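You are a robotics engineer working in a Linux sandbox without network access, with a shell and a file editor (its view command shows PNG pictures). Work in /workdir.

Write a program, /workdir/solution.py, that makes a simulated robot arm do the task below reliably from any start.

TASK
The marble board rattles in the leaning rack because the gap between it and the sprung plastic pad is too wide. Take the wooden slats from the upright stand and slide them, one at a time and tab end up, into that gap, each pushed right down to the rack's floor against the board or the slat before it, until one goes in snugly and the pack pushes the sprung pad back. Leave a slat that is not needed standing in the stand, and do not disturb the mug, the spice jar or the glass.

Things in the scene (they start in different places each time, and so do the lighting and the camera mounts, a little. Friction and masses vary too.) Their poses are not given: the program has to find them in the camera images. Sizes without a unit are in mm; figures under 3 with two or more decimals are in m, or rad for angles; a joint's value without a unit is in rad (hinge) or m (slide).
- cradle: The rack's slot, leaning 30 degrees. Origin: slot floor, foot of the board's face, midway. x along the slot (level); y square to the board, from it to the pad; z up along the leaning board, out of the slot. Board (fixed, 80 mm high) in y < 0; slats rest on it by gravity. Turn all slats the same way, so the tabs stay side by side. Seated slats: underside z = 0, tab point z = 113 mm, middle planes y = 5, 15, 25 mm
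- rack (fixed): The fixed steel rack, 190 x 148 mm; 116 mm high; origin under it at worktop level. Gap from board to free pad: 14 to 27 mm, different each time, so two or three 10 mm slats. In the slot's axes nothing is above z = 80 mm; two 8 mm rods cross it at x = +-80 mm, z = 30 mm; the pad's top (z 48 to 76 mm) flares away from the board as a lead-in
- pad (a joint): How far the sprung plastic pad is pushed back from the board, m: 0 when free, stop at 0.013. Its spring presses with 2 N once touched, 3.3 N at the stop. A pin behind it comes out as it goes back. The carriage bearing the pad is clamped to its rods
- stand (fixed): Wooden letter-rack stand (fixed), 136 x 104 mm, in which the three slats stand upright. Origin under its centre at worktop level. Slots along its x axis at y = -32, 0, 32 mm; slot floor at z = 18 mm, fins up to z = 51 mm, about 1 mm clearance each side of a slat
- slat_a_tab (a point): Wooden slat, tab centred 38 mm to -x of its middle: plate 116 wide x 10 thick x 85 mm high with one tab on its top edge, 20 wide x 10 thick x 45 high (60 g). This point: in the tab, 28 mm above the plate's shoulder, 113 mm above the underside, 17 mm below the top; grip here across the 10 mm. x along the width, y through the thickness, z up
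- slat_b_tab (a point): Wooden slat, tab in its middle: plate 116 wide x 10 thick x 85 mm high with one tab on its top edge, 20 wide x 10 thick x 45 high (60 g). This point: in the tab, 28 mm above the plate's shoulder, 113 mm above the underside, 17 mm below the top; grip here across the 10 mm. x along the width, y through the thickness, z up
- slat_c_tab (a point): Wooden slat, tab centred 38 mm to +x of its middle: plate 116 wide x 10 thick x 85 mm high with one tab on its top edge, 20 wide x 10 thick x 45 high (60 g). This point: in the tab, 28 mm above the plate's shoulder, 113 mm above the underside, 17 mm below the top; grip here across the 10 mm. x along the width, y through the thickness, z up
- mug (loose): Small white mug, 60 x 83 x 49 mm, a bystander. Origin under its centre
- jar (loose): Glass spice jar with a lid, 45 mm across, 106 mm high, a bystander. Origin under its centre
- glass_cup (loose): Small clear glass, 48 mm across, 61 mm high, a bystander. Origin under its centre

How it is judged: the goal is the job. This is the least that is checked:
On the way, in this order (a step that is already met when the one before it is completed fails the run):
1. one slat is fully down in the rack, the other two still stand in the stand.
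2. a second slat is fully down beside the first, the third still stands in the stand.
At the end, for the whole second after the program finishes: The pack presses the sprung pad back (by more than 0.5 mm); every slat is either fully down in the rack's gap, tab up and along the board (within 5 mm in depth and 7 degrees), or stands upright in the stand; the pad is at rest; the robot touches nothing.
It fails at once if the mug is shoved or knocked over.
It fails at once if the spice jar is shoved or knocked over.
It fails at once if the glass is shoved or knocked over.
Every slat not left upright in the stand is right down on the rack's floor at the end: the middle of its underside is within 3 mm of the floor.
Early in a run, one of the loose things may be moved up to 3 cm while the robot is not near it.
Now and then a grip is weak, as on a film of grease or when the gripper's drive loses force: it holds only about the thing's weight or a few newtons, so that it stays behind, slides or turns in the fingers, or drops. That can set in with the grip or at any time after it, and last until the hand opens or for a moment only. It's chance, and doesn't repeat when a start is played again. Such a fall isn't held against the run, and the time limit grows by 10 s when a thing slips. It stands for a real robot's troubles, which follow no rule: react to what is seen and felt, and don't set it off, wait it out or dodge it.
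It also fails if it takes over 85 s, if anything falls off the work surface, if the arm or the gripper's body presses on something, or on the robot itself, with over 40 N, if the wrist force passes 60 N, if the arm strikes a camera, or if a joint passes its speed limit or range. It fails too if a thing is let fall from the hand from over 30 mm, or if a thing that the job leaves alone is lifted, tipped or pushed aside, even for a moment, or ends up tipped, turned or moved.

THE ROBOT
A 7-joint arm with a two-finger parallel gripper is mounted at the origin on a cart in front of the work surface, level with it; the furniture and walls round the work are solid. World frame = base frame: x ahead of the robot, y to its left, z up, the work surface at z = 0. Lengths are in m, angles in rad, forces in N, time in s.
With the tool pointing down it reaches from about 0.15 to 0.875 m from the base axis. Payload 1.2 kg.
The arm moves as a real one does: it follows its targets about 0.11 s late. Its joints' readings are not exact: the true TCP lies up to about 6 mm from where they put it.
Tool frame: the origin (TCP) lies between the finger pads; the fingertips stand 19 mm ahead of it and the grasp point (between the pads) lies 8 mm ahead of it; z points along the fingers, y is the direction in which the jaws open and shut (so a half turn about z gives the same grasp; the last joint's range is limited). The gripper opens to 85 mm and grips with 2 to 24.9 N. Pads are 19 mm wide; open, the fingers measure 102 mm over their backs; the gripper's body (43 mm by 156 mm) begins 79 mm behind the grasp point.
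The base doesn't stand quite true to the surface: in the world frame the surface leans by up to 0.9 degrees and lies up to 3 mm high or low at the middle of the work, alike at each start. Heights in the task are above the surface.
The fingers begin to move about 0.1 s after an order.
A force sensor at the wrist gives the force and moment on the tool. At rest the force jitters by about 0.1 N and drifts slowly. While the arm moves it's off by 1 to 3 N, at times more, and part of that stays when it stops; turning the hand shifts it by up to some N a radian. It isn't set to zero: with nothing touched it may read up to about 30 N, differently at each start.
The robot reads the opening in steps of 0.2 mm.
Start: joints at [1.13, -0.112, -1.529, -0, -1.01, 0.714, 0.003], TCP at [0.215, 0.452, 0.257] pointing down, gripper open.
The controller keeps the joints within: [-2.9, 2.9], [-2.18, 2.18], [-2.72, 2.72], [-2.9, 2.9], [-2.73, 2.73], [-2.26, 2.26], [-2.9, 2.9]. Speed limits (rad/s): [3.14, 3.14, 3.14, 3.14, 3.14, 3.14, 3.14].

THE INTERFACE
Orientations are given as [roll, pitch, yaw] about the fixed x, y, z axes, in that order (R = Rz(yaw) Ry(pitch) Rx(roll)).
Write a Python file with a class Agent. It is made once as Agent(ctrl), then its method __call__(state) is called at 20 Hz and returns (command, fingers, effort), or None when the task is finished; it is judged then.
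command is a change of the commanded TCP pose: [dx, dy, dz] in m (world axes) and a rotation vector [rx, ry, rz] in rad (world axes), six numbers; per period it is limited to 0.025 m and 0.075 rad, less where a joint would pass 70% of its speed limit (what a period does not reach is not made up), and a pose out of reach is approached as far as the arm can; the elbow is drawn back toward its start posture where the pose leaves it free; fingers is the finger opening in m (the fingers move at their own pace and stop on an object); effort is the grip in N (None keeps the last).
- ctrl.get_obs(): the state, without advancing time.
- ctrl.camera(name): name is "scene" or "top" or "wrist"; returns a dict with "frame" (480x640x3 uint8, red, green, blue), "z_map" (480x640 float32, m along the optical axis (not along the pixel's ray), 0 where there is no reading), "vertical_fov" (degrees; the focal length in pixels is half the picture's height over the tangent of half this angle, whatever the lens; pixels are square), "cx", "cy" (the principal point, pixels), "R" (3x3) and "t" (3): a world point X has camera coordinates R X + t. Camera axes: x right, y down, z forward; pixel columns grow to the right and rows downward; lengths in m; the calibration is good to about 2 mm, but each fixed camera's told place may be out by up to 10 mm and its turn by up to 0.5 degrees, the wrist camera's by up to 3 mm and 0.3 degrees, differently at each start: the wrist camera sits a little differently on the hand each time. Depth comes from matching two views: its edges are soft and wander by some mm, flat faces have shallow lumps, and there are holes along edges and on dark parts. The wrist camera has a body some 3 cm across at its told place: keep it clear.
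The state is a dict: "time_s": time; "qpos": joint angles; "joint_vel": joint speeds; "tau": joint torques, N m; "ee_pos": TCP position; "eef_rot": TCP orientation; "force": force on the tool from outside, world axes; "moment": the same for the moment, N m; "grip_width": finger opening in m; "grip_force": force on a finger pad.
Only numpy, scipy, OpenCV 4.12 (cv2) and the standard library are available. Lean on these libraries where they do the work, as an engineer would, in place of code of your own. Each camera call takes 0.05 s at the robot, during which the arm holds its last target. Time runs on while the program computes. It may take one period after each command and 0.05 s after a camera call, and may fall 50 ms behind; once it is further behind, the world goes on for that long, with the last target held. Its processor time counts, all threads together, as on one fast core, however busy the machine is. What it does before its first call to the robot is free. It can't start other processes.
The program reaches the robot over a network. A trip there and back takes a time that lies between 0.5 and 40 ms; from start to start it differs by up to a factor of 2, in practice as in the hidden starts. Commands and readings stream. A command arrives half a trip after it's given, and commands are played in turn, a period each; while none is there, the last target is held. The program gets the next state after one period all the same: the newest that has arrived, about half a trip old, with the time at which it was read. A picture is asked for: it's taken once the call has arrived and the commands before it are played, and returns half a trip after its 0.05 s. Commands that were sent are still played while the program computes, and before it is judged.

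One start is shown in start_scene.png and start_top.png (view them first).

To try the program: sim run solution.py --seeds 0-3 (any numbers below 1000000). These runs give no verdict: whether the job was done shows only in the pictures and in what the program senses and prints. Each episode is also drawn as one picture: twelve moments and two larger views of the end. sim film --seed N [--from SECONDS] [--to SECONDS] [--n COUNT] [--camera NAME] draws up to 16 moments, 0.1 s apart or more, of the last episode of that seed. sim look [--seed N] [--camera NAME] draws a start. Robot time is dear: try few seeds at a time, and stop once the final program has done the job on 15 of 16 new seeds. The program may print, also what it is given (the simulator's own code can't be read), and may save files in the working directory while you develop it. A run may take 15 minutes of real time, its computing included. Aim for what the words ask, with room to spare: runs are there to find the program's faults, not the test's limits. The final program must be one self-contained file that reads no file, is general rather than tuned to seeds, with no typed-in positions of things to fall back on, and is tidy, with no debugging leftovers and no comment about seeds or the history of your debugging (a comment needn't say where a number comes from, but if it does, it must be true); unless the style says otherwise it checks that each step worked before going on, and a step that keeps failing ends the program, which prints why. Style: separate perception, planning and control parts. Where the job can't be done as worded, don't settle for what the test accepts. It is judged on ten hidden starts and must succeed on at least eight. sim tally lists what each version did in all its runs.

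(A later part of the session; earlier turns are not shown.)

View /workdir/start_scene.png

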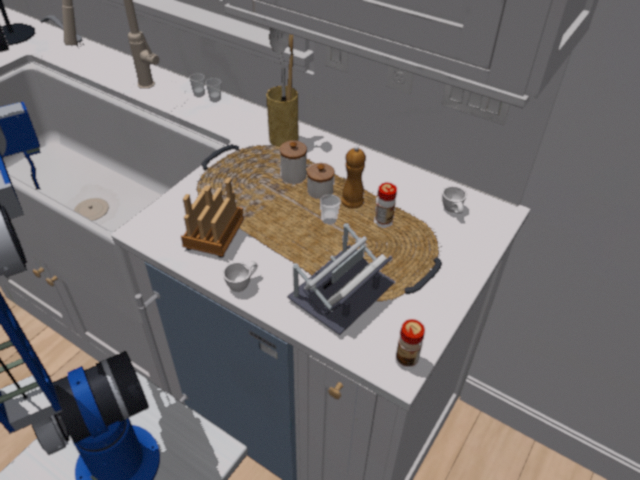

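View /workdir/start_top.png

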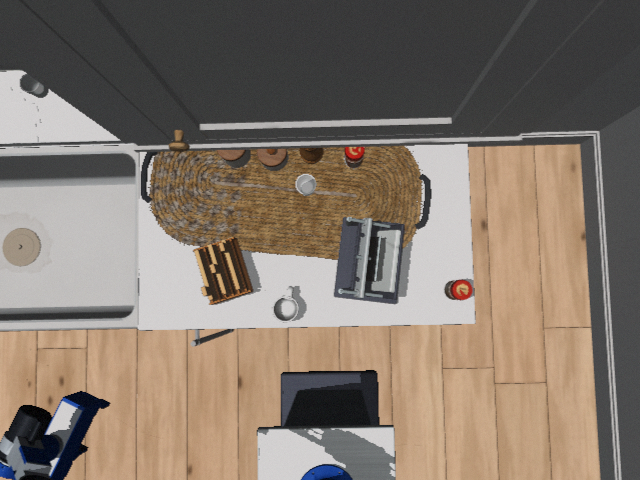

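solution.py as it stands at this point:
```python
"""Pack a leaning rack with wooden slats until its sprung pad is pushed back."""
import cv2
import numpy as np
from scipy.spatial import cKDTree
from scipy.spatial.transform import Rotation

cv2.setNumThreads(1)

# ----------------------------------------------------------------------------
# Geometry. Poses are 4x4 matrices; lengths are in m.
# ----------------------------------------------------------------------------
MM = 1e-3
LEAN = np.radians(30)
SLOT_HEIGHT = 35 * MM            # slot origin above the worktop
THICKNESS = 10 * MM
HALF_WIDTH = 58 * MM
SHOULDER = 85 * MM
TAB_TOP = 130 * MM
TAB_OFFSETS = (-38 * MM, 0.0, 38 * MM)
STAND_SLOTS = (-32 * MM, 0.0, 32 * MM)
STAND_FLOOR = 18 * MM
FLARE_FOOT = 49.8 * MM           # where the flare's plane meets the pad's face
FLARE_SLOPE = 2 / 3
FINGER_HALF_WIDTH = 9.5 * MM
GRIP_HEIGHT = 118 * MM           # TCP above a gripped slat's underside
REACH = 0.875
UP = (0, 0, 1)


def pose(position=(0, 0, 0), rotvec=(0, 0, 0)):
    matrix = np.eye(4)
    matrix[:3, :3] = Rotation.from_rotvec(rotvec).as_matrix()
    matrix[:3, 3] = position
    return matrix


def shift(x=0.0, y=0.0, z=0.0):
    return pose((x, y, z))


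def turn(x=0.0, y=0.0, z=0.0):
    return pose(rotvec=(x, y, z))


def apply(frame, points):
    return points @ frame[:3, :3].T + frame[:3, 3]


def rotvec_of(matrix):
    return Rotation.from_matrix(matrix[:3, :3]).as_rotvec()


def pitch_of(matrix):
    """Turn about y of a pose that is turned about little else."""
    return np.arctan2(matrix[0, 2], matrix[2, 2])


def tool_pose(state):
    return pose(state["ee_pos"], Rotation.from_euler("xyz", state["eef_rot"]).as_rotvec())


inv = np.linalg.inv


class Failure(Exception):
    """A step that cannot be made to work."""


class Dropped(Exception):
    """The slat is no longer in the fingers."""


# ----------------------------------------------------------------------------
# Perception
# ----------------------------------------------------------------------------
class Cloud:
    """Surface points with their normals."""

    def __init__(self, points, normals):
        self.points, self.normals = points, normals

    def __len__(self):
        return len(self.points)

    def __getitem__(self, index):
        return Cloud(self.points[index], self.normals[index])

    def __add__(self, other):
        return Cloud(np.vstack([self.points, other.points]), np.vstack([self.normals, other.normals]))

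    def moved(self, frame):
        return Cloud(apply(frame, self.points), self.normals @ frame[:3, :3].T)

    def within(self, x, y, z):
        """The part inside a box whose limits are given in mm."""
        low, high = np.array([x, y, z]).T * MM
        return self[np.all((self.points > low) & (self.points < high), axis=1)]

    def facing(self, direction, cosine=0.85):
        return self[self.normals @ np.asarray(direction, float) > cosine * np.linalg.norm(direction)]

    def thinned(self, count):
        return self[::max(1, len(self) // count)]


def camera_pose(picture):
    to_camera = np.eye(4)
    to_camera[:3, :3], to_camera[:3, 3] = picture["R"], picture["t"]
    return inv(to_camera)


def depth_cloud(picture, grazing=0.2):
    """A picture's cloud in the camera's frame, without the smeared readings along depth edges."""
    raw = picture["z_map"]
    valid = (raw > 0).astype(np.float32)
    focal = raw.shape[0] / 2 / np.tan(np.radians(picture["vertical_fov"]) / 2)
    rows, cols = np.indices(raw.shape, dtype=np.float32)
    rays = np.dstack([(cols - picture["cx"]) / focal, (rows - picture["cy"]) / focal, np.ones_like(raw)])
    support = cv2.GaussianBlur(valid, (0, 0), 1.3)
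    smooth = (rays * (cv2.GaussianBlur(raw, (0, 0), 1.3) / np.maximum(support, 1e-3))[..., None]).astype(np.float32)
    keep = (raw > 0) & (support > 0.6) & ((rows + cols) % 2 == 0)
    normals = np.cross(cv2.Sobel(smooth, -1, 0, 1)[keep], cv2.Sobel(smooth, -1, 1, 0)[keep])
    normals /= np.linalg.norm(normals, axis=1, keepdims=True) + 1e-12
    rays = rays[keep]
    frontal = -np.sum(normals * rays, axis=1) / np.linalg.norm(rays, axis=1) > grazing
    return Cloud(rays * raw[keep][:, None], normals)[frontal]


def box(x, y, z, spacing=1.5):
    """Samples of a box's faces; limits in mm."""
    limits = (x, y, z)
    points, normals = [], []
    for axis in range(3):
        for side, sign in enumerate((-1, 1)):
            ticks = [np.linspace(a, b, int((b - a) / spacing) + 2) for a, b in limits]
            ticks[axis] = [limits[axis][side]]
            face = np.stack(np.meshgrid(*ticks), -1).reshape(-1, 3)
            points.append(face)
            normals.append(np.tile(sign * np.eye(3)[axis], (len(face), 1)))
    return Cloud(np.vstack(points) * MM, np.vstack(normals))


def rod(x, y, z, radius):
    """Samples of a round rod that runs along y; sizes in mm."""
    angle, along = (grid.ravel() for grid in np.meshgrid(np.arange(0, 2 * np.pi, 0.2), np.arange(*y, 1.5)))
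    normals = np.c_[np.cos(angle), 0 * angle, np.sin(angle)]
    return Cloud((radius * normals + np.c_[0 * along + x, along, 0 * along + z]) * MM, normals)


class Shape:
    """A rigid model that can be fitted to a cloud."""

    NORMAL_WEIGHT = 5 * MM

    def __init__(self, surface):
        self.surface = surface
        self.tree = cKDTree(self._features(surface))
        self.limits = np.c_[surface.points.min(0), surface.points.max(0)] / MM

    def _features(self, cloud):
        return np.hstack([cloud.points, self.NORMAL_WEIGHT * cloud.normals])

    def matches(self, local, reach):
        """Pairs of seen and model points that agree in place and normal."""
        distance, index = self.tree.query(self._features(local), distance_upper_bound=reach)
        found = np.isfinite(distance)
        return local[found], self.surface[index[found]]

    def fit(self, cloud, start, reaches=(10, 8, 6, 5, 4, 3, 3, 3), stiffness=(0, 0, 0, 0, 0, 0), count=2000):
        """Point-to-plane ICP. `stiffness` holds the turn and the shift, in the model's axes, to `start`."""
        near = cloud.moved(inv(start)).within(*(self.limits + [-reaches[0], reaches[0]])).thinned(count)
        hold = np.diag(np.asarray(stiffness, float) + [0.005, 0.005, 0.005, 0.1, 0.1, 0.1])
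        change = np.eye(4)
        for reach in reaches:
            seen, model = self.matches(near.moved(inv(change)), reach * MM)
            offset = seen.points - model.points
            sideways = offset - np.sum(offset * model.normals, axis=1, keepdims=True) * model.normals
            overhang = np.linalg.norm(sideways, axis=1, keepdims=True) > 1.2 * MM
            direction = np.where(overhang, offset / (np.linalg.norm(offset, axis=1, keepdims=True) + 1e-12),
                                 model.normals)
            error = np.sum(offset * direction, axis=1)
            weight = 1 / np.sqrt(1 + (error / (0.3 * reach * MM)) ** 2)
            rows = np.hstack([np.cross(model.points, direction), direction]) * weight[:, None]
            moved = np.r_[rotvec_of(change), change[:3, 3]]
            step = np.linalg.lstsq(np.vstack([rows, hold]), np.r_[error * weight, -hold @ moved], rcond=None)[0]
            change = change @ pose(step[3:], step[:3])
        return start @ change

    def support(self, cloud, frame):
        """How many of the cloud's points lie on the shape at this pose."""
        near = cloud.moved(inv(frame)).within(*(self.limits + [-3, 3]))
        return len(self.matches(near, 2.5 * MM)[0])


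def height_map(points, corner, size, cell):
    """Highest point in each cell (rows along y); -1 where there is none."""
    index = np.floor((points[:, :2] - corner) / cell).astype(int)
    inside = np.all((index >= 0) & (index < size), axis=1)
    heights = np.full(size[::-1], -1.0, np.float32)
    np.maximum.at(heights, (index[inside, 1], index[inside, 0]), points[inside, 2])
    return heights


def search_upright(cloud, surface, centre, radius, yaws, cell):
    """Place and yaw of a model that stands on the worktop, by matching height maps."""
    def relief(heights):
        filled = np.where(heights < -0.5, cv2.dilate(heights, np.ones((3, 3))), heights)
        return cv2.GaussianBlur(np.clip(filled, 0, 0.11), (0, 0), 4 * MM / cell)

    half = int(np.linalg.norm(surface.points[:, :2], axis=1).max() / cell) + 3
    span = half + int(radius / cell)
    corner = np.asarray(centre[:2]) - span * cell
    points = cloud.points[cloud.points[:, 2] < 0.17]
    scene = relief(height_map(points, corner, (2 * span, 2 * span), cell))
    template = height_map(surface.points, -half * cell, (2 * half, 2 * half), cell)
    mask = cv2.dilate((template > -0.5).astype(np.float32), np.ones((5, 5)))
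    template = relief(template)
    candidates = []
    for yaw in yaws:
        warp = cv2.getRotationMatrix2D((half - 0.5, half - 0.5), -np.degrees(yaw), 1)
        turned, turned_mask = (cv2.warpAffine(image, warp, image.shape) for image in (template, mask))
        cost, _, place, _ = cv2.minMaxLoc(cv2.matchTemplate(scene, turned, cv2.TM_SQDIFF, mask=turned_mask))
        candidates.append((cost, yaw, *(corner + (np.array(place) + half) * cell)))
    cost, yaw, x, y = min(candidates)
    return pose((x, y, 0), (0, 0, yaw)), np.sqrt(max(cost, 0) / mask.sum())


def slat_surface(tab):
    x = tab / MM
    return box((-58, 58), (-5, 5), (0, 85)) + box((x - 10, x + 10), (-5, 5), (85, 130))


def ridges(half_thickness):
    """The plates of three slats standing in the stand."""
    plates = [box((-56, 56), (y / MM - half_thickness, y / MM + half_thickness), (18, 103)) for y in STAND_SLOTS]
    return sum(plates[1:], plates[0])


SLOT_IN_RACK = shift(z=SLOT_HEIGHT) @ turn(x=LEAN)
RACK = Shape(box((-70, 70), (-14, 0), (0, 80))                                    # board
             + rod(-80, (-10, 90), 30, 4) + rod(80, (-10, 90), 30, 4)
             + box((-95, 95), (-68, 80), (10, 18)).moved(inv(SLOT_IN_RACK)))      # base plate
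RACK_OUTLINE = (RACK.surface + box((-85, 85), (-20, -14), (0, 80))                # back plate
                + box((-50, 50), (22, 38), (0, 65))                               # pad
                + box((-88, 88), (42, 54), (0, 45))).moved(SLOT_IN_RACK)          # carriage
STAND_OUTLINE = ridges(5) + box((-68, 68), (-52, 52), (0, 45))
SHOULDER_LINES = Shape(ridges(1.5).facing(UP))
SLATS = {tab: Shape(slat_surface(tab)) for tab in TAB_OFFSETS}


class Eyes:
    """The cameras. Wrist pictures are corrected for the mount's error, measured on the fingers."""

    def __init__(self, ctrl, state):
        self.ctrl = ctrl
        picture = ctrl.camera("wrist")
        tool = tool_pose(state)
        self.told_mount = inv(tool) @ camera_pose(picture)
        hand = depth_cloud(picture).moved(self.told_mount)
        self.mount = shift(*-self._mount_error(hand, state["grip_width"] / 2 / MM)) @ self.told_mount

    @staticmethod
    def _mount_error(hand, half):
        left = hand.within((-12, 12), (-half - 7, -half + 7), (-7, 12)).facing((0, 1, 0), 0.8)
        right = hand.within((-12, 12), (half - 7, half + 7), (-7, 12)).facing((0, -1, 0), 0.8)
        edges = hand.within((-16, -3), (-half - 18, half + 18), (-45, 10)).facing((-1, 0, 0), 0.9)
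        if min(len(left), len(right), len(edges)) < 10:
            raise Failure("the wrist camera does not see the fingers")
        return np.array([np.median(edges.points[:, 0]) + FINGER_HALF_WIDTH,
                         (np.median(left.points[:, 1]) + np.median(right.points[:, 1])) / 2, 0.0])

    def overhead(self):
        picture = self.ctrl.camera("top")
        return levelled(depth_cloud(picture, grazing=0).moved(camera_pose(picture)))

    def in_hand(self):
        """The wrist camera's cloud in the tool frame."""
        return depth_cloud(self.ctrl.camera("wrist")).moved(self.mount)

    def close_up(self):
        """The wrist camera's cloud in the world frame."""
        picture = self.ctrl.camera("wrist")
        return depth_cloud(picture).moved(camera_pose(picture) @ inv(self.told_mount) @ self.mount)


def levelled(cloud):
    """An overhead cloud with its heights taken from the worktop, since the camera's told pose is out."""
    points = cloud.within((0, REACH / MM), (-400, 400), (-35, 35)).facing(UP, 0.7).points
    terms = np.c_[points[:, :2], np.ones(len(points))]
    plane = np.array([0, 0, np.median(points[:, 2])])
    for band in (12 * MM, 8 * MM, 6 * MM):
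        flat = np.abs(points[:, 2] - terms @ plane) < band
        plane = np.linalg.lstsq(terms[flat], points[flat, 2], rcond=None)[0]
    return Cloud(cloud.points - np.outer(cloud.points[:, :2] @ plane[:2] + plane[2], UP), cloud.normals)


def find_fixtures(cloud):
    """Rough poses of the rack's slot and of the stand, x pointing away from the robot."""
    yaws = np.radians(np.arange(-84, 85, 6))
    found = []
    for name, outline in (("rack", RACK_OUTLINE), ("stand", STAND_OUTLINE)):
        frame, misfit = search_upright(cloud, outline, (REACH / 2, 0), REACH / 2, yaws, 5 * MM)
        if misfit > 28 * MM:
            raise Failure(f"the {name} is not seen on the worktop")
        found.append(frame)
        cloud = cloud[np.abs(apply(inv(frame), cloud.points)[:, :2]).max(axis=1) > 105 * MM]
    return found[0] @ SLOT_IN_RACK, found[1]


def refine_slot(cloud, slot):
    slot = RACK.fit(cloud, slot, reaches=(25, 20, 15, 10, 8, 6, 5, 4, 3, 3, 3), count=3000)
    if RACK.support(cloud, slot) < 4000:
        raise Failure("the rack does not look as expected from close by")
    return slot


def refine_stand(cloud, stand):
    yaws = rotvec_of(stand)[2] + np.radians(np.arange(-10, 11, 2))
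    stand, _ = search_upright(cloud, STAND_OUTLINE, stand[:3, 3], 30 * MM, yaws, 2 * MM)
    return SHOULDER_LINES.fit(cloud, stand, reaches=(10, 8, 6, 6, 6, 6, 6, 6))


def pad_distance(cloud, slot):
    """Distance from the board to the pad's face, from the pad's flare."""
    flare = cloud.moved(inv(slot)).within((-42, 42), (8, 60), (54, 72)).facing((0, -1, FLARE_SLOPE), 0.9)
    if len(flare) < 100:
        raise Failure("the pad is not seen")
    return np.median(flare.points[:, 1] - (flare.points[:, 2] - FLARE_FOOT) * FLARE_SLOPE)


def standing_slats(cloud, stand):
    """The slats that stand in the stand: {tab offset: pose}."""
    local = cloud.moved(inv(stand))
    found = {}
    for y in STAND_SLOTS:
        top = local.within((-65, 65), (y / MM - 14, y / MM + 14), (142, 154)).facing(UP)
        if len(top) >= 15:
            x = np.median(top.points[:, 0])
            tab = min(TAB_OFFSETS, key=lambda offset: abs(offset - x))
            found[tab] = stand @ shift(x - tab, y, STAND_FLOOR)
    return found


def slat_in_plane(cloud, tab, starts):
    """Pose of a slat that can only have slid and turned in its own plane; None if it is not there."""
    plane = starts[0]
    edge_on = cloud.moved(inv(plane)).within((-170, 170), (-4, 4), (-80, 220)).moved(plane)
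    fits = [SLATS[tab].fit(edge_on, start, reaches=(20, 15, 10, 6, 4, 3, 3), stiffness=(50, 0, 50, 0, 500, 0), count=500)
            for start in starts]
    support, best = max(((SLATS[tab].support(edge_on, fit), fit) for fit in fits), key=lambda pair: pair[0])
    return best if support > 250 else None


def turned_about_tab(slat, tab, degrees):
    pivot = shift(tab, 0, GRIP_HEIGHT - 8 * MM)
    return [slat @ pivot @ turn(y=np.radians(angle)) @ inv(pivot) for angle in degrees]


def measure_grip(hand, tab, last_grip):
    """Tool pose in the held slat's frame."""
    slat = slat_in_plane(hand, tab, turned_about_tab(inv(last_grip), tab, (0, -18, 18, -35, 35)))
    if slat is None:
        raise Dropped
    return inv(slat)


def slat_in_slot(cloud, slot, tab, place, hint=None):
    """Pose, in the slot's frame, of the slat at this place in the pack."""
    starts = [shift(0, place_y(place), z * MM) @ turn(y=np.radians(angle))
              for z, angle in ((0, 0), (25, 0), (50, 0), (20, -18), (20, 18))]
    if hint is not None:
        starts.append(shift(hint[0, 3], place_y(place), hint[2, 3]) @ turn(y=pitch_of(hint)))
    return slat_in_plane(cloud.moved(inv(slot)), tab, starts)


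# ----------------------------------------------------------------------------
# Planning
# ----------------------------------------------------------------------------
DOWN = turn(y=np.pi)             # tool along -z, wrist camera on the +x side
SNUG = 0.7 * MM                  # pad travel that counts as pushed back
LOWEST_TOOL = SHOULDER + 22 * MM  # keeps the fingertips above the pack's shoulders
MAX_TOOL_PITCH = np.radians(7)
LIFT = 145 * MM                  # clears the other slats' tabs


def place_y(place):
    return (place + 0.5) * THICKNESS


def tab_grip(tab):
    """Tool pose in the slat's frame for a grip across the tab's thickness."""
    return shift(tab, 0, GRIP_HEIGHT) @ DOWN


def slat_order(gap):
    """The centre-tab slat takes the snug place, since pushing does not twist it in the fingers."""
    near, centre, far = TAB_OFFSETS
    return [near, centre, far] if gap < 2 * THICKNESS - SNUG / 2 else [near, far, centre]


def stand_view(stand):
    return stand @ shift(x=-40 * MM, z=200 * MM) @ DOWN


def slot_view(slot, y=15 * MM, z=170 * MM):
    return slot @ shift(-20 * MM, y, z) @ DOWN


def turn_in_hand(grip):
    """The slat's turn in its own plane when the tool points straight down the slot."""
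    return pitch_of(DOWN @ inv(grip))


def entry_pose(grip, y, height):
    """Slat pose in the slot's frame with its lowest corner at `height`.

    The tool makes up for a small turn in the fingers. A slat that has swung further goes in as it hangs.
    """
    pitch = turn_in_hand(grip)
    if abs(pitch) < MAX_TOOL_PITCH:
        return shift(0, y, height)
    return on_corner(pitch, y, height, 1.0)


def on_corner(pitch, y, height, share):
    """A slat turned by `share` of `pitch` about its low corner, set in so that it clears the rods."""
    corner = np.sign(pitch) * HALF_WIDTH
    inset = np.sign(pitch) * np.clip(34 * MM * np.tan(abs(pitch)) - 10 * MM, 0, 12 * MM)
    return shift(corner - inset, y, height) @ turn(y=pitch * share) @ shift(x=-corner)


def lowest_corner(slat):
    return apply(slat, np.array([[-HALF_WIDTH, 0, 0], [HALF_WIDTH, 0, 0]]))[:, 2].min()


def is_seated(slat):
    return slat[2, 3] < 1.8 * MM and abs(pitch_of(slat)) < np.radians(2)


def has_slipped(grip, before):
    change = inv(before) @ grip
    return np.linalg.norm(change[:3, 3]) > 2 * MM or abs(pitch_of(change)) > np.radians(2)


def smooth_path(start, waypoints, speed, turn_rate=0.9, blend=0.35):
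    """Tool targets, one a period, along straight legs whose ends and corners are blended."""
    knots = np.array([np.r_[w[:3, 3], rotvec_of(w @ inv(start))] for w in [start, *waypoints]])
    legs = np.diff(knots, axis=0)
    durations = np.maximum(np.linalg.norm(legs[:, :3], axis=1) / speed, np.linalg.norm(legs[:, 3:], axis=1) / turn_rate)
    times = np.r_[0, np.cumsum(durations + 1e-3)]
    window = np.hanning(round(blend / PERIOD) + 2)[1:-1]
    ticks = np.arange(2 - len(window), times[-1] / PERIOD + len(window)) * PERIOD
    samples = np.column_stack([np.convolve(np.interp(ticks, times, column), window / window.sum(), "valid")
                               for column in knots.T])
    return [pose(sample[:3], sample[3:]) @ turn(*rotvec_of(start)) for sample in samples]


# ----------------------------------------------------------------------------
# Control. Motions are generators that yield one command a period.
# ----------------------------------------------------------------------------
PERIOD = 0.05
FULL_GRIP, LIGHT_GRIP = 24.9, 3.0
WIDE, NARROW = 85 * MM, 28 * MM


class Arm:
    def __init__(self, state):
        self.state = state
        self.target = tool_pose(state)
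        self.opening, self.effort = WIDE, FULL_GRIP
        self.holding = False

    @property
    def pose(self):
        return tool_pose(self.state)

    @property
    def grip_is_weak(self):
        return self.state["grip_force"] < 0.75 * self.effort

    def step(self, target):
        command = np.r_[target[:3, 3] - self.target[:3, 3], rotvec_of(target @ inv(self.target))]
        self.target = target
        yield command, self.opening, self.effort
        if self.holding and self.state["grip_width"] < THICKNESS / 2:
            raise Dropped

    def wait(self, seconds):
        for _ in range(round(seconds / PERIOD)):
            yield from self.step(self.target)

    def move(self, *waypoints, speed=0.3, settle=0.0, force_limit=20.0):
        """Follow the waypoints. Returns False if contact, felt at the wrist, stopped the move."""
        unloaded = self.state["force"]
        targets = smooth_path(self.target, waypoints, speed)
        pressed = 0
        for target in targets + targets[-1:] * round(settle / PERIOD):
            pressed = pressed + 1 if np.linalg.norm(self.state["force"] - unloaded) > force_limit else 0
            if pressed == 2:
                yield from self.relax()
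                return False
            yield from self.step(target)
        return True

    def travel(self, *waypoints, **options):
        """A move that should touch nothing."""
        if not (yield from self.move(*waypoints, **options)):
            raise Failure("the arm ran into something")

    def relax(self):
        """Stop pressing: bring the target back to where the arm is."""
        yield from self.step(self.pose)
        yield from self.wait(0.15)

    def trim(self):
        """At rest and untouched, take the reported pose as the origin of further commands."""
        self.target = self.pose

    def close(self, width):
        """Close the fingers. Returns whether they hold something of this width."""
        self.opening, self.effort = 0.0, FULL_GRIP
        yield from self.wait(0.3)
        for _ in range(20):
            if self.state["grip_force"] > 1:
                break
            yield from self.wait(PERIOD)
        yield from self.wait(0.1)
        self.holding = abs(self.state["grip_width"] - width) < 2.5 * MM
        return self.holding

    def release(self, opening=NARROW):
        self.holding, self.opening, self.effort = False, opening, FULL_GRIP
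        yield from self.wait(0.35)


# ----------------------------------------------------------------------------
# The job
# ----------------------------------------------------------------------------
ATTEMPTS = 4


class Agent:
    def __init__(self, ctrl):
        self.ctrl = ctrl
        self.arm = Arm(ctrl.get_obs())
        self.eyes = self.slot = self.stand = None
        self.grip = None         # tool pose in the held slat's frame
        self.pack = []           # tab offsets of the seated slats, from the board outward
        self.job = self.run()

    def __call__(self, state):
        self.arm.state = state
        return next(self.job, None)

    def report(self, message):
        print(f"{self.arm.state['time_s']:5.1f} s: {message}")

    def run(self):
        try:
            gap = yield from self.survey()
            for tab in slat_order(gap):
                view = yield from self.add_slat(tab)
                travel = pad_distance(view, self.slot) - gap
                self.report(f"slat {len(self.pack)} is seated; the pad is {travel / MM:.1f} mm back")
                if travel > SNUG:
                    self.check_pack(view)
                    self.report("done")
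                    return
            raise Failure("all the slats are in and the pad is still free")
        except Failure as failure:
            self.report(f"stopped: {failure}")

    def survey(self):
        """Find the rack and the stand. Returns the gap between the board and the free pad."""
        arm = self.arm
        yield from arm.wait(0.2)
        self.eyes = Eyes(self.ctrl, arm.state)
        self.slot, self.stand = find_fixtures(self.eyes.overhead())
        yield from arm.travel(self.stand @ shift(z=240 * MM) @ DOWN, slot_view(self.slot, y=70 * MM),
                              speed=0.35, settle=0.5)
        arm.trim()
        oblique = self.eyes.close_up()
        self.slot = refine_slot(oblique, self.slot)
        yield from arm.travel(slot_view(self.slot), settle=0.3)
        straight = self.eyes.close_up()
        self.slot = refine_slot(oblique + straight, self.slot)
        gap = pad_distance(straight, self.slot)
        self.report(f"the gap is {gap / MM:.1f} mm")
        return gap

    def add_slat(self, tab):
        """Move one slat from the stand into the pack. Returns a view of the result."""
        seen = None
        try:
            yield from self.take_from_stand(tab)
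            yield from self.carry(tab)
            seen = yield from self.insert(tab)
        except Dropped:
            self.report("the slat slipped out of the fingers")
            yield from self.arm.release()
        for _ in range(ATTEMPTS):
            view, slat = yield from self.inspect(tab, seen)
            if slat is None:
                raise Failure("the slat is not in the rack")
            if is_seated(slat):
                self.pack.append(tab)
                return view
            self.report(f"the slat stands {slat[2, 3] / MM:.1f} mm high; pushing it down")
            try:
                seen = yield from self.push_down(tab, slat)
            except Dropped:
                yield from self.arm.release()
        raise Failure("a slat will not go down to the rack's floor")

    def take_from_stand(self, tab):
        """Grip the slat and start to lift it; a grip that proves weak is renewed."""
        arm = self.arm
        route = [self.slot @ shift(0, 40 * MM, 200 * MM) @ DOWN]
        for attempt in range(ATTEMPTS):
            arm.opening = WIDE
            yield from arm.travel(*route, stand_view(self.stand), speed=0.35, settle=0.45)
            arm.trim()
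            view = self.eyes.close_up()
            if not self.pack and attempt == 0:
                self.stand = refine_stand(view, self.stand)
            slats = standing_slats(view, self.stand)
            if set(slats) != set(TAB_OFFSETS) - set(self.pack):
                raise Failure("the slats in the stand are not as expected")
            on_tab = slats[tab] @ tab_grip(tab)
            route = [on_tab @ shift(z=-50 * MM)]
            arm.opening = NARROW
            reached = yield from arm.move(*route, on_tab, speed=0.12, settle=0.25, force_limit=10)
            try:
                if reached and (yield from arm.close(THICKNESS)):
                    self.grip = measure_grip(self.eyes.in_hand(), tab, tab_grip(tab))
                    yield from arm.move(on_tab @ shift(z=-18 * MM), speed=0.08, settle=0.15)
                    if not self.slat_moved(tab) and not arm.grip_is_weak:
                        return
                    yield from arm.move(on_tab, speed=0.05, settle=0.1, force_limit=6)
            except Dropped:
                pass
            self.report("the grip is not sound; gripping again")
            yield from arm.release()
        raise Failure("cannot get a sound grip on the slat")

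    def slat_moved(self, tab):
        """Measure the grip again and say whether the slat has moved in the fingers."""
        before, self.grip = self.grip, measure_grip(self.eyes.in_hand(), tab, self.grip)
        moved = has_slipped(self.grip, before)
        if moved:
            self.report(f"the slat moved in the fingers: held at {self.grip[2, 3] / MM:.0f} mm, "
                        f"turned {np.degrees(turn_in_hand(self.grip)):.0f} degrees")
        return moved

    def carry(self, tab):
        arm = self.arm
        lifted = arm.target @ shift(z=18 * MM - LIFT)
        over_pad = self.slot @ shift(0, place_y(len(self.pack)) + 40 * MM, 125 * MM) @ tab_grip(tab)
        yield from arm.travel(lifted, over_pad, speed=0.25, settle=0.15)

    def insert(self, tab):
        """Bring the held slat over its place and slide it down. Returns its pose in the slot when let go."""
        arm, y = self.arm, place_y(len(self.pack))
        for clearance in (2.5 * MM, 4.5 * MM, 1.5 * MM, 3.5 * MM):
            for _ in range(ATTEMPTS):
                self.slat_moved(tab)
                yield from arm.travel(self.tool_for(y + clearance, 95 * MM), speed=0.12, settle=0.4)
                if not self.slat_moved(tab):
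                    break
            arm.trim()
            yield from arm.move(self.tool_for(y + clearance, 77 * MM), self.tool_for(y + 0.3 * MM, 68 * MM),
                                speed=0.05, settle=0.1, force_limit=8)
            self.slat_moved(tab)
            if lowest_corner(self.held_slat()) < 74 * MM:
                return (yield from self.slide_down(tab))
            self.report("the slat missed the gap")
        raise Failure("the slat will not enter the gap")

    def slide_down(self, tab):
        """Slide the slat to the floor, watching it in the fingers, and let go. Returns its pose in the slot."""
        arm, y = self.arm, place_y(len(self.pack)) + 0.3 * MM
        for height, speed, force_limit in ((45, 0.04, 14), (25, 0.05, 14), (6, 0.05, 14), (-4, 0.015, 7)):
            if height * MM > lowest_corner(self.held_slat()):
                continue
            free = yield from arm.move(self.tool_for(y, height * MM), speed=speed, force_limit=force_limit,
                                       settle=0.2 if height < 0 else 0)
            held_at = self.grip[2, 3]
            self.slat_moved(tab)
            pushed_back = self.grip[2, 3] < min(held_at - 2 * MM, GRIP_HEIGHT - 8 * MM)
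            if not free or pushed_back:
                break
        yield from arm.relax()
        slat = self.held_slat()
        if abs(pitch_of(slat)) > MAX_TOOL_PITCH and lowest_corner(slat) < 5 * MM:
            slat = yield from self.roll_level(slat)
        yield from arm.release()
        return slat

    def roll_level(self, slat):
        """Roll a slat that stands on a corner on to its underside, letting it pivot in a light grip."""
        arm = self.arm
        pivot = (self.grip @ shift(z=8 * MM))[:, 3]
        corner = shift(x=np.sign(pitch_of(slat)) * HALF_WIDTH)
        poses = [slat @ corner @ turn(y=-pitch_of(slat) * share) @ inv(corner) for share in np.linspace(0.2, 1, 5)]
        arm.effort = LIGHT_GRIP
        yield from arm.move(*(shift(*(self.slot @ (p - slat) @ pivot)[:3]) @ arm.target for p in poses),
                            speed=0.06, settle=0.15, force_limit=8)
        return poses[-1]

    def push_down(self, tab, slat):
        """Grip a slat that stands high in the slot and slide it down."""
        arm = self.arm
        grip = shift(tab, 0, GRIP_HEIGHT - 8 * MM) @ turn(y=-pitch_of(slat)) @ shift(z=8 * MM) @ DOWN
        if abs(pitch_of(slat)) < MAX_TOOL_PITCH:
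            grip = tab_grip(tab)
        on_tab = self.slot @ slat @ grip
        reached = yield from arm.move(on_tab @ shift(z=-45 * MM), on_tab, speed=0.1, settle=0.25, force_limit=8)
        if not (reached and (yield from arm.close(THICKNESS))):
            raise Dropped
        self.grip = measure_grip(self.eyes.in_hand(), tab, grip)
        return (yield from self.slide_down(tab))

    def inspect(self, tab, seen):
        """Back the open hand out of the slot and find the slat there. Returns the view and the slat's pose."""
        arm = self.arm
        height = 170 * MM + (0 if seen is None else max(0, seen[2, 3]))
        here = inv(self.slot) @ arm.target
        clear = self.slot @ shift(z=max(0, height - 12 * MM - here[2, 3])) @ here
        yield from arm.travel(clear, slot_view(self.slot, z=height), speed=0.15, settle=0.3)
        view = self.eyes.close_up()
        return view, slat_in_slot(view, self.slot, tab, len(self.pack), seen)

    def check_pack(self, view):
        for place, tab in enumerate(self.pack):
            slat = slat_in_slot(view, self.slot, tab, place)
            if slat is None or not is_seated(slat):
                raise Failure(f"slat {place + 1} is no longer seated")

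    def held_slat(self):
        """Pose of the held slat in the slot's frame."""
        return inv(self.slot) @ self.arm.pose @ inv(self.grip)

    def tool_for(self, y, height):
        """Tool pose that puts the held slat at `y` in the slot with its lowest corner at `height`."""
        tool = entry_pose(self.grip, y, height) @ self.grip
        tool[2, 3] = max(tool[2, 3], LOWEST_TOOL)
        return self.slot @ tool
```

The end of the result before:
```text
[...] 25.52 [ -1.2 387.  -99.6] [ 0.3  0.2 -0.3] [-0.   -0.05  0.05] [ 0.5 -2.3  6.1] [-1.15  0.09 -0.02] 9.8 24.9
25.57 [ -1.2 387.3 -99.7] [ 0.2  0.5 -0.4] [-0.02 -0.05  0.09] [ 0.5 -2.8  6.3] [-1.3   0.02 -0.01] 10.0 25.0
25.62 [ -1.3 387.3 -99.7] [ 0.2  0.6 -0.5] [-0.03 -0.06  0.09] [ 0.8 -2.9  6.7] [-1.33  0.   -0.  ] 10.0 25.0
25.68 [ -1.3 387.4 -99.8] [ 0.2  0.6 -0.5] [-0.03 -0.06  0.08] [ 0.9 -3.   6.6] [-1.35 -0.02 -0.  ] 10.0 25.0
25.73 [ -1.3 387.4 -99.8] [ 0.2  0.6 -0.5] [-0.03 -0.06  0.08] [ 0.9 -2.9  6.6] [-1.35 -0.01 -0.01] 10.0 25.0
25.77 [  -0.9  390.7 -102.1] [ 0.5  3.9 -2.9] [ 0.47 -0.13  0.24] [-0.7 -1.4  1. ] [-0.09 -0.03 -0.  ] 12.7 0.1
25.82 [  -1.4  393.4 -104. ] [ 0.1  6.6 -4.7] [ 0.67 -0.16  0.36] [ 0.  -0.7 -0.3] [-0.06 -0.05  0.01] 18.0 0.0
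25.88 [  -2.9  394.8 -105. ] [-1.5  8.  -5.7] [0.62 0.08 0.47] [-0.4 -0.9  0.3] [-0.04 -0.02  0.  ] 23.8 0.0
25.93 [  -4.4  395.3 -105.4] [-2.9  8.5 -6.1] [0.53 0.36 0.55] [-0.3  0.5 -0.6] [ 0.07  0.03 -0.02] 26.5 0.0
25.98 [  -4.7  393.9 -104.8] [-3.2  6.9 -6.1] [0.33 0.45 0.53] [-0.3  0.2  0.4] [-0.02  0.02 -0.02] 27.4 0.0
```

```bash
cd /workdir; cat > inj.py <<'E'


_Rec = Agent
class Agent(_Rec):
    """FAULTS: list of (method, nth call, delay, kind, duration)."""
    def __init__(s, ctrl):
        s._calls = {}; s._act = []
        super().__init__(ctrl)
        for name in {f[0] for f in FAULTS}:
            def wrap(fn, name=name):
                def g(*a, **k):
                    s._calls[name] = s._calls.get(name, 0) + 1
                    for f in FAULTS:
                        if f[0] == name and f[1] == s._calls[name]:
                            s._act.append([s.arm.state['time_s'] + f[2], f[3], f[4], None])
                    return fn(*a, **k)
                return g
            setattr(s, name, wrap(getattr(s, name)))
    def __call__(s, st):
        r = super().__call__(st)
        if r is None: return r
        c, op, ef = r
        for a in list(s._act):
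            if st['time_s'] >= a[0]:
                if a[3] is None: a[3] = 0; print('inject', a[1], round(st['time_s'], 2))
                a[3] += 1
                if op > 0.001 or a[3] > a[2]: s._act.remove(a); continue
                if a[1] == 'weak': ef = 2.0
                else: op = a[1]
        return c, op, ef
E
cat > go.sh <<'E'
#!/bin/bash
# go.sh seeds faults
cd /workdir; (cat solution.py rec.py; echo "FAULTS = $2"; cat inj.py) > dev_$1.py; sim run dev_$1.py --seeds $1; rm dev_$1.py
E
chmod +x go.sh
sed -i 's/yield from arm.move(on_tab, speed=0.05, settle=0.1, force_limit=6)/yield from arm.move(on_tab @ shift(z=-4 * MM), speed=0.06, settle=0.1, force_limit=6)/' solution.py
./go.sh 11 "[('carry',1,1.0,'weak',999),('carry',2,1.0,'weak',999),('carry',3,1.0,'weak',999)]"; ./go.sh 12 "[('carry',1,1.3,0.02,6)]"
```

```text
seed 11: ran (52.62 s, 0.89 s of it while the program computed)
  peaks (forces smoothed over 0.04 s; joint_speed as a share of its limit): {'wrist_N': 5.06, 'joint_speed': 0.39}
  printed:
      4.9 s: the gap is 25.1 mm
    inject weak 10.68
     12.4 s: the slat moved in the fingers: held at 121 mm, turned 3 degrees
     18.3 s: the slat moved in the fingers: held at 117 mm, turned 4 degrees
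     19.9 s: slat 1 is seated; the pad is -0.0 mm back
    inject weak 26.12
     33.9 s: the slat moved in the fingers: held at 116 mm, turned -2 degrees
     35.8 s: slat 2 is seated; the pad is -0.1 mm back
    inject weak 41.65
     43.4 s: the slat moved in the fingers: held at 124 mm, turned -0 degrees
     49.3 s: the slat moved in the fingers: held at 119 mm, turned -0 degrees
     51.0 s: slat 3 is seated; the pad is 5.3 mm back
     51.0 s: done
    saved r011_8856
    grip 0.0:0 8.8:25 10.7:2 18.6:25 18.7:0 24.3:25 26.2:2 34.2:25 34.3:0 39.8:25 41.7:2 49.6:25 49.7:0
seed 11 drawn, picture: /workdir/pics/film_16_11.png
1 run
seed 12: ran (18.62 s, 0.5 s of it while the program computed)
  peaks (forces smoothed over 0.04 s; joint_speed as a share of its limit): {'wrist_N': 2.1, 'joint_speed': 0.42}
  printed:
      4.8 s: the gap is 17.8 mm
      9.3 s: the slat moved in the fingers: held at 131 mm, turned 2 degrees
     10.0 s: the grip is not sound; gripping again
    inject 0.02 14.92
     15.5 s: the slat slipped out of the fingers
     17.3 s: stopped: the slat is not in the rack
    saved r012_8854
    grip 0.0:0 8.4:25 8.6:12 8.7:8 10.1:0 12.7:25 15.1:0
seed 12 drawn, picture: /workdir/pics/film_17_12.png
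1 run
```

```bash
cd /workdir; sim film --seed 12 --from 14.8 --to 16.0 --n 12 --camera scene
```

View /workdir/pics/film_17_12.png

```text
picture: /workdir/pics/part_0_12.png
```

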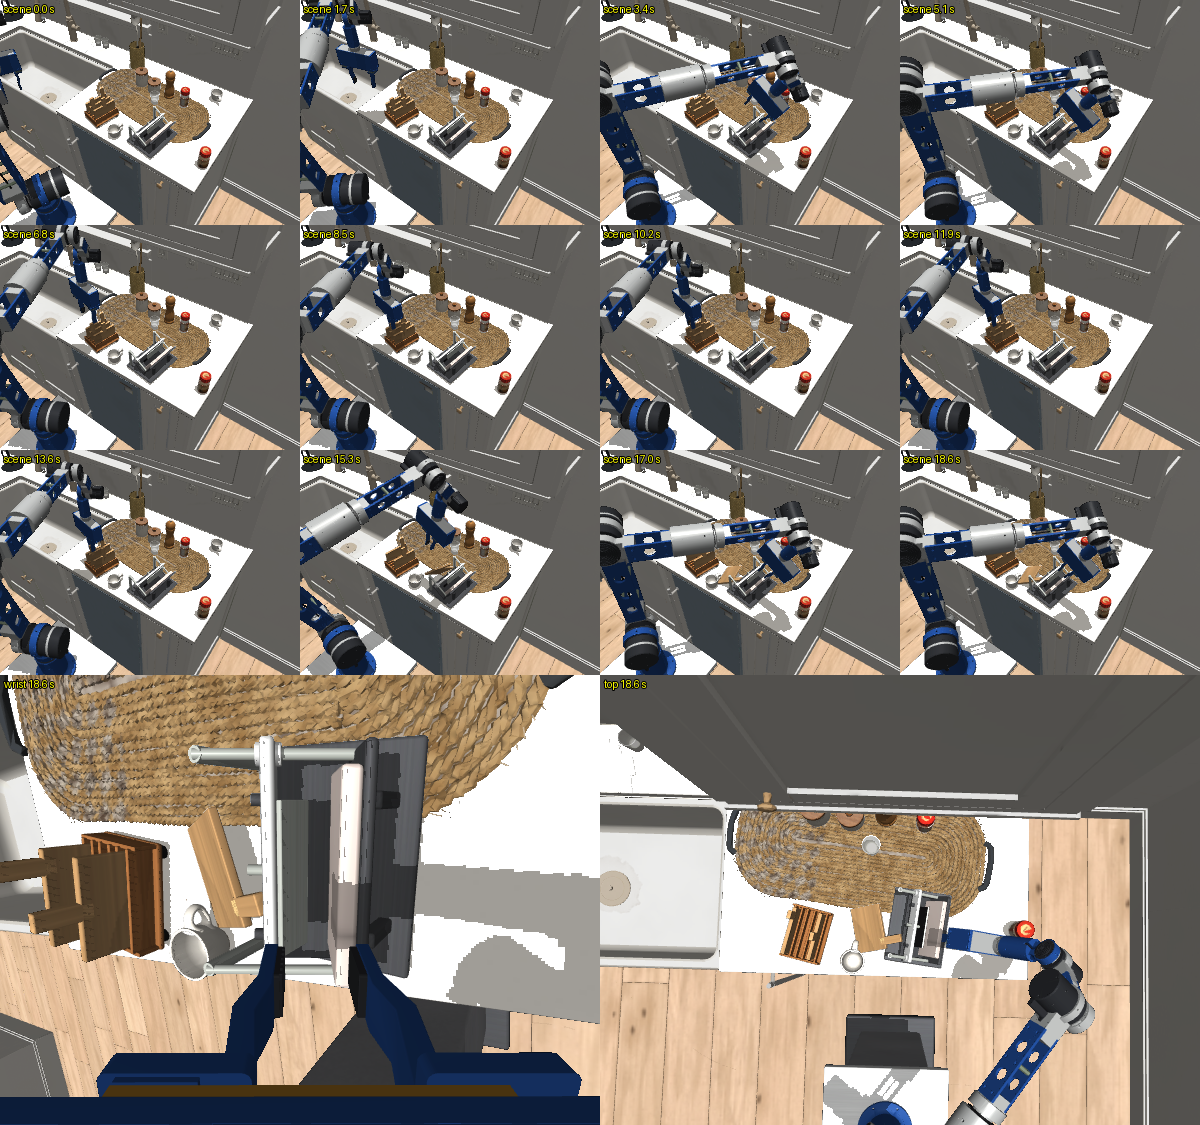

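```bash
cd /workdir; python3 - <<'E'
s=open('solution.py').read()
def rep(a,b):
    global s
    assert s.count(a)==1,(a,s.count(a))
    s=s.replace(a,b)
rep('''    if slat is None:
        raise Dropped
    return inv(slat)
''','''    if slat is None:
        raise Failure("the slat in the fingers is not seen")
    return inv(slat)
''')
rep('''    def trim(self):
        """At rest and untouched, take the reported pose as the origin of further commands."""
        self.target = self.pose
''','''    def trim(self, tolerance=0.0):
        """At rest and untouched, take the reported pose as the origin of further commands."""
        error = inv(self.target) @ self.pose
        if np.linalg.norm(error[:3, 3]) + 0.2 * np.linalg.norm(rotvec_of(error)) > tolerance:
            self.target = self.pose
''')
rep('''        arm.trim()
        oblique''','''        oblique''')
rep('''        yield from arm.travel(slot_view(self.slot), settle=0.3)
        straight''','''        yield from arm.travel(slot_view(self.slot), settle=0.8)
        arm.trim()
        straight''')
rep("speed=0.35, settle=0.5)","speed=0.35, settle=0.4)")
rep('''            arm.trim()
            view =''','''            arm.trim(tolerance=6 * MM)
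            view =''')
rep("LIFT = 145","LIFT = 150")
a=s.index('    def add_slat');b=s.index('    def slide_down')
s=s[:a]+'''    def add_slat(self, tab):
        """Move one slat from the stand into the pack. Returns a view of the result."""
        seen = yield from self.fetch(tab)
        for _ in range(ATTEMPTS):
            view, slat = yield from self.inspect(tab, seen)
            if slat is None:
                raise Failure("the slat has fallen outside the rack, where it cannot be gripped by its tab")
            if is_seated(slat):
                self.pack.append(tab)
                return view
            self.report(f"the slat stands {slat[2, 3] / MM:.1f} mm high; pushing it down")
            try:
                seen = yield from self.push_down(tab, slat)
            except Dropped:
                yield from self.arm.release()
        raise Failure("a slat will not go down to the rack's floor")

    def fetch(self, tab):
        """Take the slat to the rack. Returns its pose in the slot when let go, or None if it fell there."""
        arm = self.arm
        route = [self.slot @ shift(0, 40 * MM, 200 * MM) @ DOWN]
        for _ in range(ATTEMPTS):
            slat = yield from self.find_in_stand(tab, route)
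            try:
                if (yield from self.pick(tab, slat)):
                    yield from self.carry(tab, slat)
                    return (yield from self.insert(tab))
                self.report("the grip is not sound; gripping again")
            except Dropped:
                self.report("the slat slipped out of the fingers")
            yield from arm.release()
            to_slot, to_stand = (np.linalg.norm((arm.pose - frame)[:2, 3]) for frame in (self.slot, self.stand))
            if to_slot < to_stand:
                return None
            route = [shift(z=max(0.0, 190 * MM - arm.target[2, 3])) @ arm.target]
        raise Failure("cannot get a sound grip on the slat")

    def find_in_stand(self, tab, route):
        arm = self.arm
        yield from arm.travel(*route, stand_view(self.stand), speed=0.35, settle=0.4, opening=WIDE)
        arm.trim(tolerance=6 * MM)
        view = self.eyes.close_up()
        if not self.stand_measured:
            self.stand, self.stand_measured = refine_stand(view, self.stand), True
        slats = standing_slats(view, self.stand)
        if set(slats) != set(TAB_OFFSETS) - set(self.pack):
            raise Failure("a slat that should be standing in the stand is not")
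        return slats[tab]

    def pick(self, tab, slat):
        """Grip the tab and start the lift. Returns False, with the slat set down, if the grip is not sound."""
        arm = self.arm
        on_tab = slat @ tab_grip(tab)
        arm.opening = NARROW
        reached = yield from arm.move(on_tab @ shift(z=-50 * MM), on_tab, speed=0.12, settle=0.25, force_limit=10)
        if not (reached and (yield from arm.close())):
            return False
        self.grip = measure_grip(self.eyes.in_hand(), tab, tab_grip(tab))
        yield from arm.move(on_tab @ shift(z=-18 * MM), speed=0.08, settle=0.15)
        if not self.slat_moved(tab) and not arm.grip_is_weak:
            return True
        yield from arm.move(on_tab @ shift(z=-4 * MM), speed=0.06, settle=0.1, force_limit=6)
        return False

    def slat_moved(self, tab):
        """Measure the grip again and say whether the slat has moved in the fingers."""
        before, self.grip = self.grip, measure_grip(self.eyes.in_hand(), tab, self.grip)
        moved = has_slipped(self.grip, before)
        if moved:
            self.report(f"the slat moved in the fingers: held at {self.grip[2, 3] / MM:.0f} mm, "
                        f"turned {np.degrees(turn_in_hand(self.grip)):.0f} degrees")
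        return moved

    def carry(self, tab, slat):
        over_pad = self.slot @ shift(0, place_y(len(self.pack)) + 35 * MM, 125 * MM)
        yield from self.arm.travel(slat @ shift(z=LIFT) @ tab_grip(tab), over_pad @ tab_grip(tab), speed=0.3)

    def insert(self, tab):
        """Enter the gap clear of the pack, close up to it and slide down. Returns the slat's pose in the slot."""
        arm, y = self.arm, place_y(len(self.pack))
        for clearance in (2.5 * MM, 4.5 * MM, 1.5 * MM, 3.5 * MM):
            unsteady = self.slat_moved(tab)
            yield from arm.travel(self.tool_for(y + clearance + 1 * MM, 93 * MM), speed=0.12)
            if unsteady and self.slat_moved(tab):
                yield from arm.travel(self.tool_for(y + clearance + 1 * MM, 93 * MM), speed=0.12)
            yield from arm.move(self.tool_for(y + clearance, 77 * MM), self.tool_for(y + 0.3 * MM, 68 * MM),
                                speed=0.05, settle=0.1, force_limit=8)
            self.slat_moved(tab)
            if lowest_corner(self.held_slat()) < 74 * MM:
                return (yield from self.slide_down(tab))
            self.report("the slat missed the gap")
        raise Failure("the slat will not enter the gap")

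'''+s[b:]
rep("speed=0.35, settle=0.4, opening=WIDE)","speed=0.35, settle=0.4)")
rep('''        arm = self.arm
        yield from arm.travel(*route, stand_view''','''        arm = self.arm
        arm.opening = WIDE
        yield from arm.travel(*route, stand_view''')
rep('''        self.grip = None  ''','''        self.stand_measured = False
        self.grip = None  ''')
rep('''    def close(self, width):
        """Close the fingers. Returns whether they hold something of this width."""''','''    def close(self):
        """Close the fingers. Returns whether they hold something as thick as a slat."""''')
rep('["grip_width"] - width)','["grip_width"] - THICKNESS)')
rep("arm.close(THICKNESS)","arm.close()")
open('solution.py','w').write(s)
s=open('inj.py').read()
s=s.replace("else: op = a[1]","""elif a[1] == 'shake':
                    ef = 2.0
                    if a[3] <= 16: c = c + np.array([.008, 0, 0, 0, 0, 0]) * (1, -1, -1, 1)[(a[3] - 1) % 4]
                else: op = a[1]; ef = 2.0""")
open('inj.py','w').write(s)
E
./go.sh 13 "[('carry',1,1.0,0.0099,999),('slide_down',2,0,0.0099,999)]" & ./go.sh 3 "[('carry',1,0.7,'shake',999),('carry',2,0.7,'shake',20),('slide_down',3,0,0.0098,999)]"; wait
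```

```text
seed 13: ran (50.13 s, 0.94 s of it while the program computed)
  peaks (forces smoothed over 0.04 s; joint_speed as a share of its limit): {'wrist_N': 8.75, 'joint_speed': 0.43}
  printed:
      5.4 s: the gap is 24.8 mm
    inject 0.0099 11.27
     17.9 s: the slat moved in the fingers: held at 114 mm, turned 0 degrees
     19.6 s: slat 1 is seated; the pad is -0.0 mm back
    inject 0.0099 28.7
     32.4 s: the slat moved in the fingers: held at 117 mm, turned -0 degrees
     34.3 s: slat 2 is seated; the pad is -0.0 mm back
     48.4 s: slat 3 is seated; the pad is 5.2 mm back
     48.4 s: done
    saved r013_8856
    grip 0.0:0 9.4:25 11.3:2 18.3:0 23.8:25 28.8:2 32.8:0 38.2:25 47.2:0
seed 3: ran (52.74 s, 0.75 s of it while the program computed)
  peaks (forces smoothed over 0.04 s; joint_speed as a share of its limit): {'wrist_N': 5.94, 'joint_speed': 0.43}
  printed:
      5.3 s: the gap is 23.4 mm
    inject shake 10.54
     12.1 s: the slat moved in the fingers: held at 118 mm, turned 14 degrees
     17.7 s: the slat moved in the fingers: held at 118 mm, turned 11 degrees
     20.2 s: slat 1 is seated; the pad is -0.1 mm back
    inject shake 26.02
     27.5 s: the slat moved in the fingers: held at 119 mm, turned -28 degrees
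     36.8 s: slat 2 is seated; the pad is -0.0 mm back
    inject 0.0098 45.66
     49.4 s: the slat moved in the fingers: held at 114 mm, turned 0 degrees
     51.1 s: slat 3 is seated; the pad is 6.8 mm back
     51.1 s: done
    saved r014_8852
    grip 0.0:0 9.0:25 10.6:2 18.9:25 19.0:0 24.5:25 26.1:2 27.1:25 33.5:3 35.2:25 35.3:0 40.8:25 45.8:2 49.7:8 49.8:0
seed 3 drawn, picture: /workdir/pics/film_18_3.png
1 run
seed 13 drawn, picture: /workdir/pics/film_19_13.png
1 run
```

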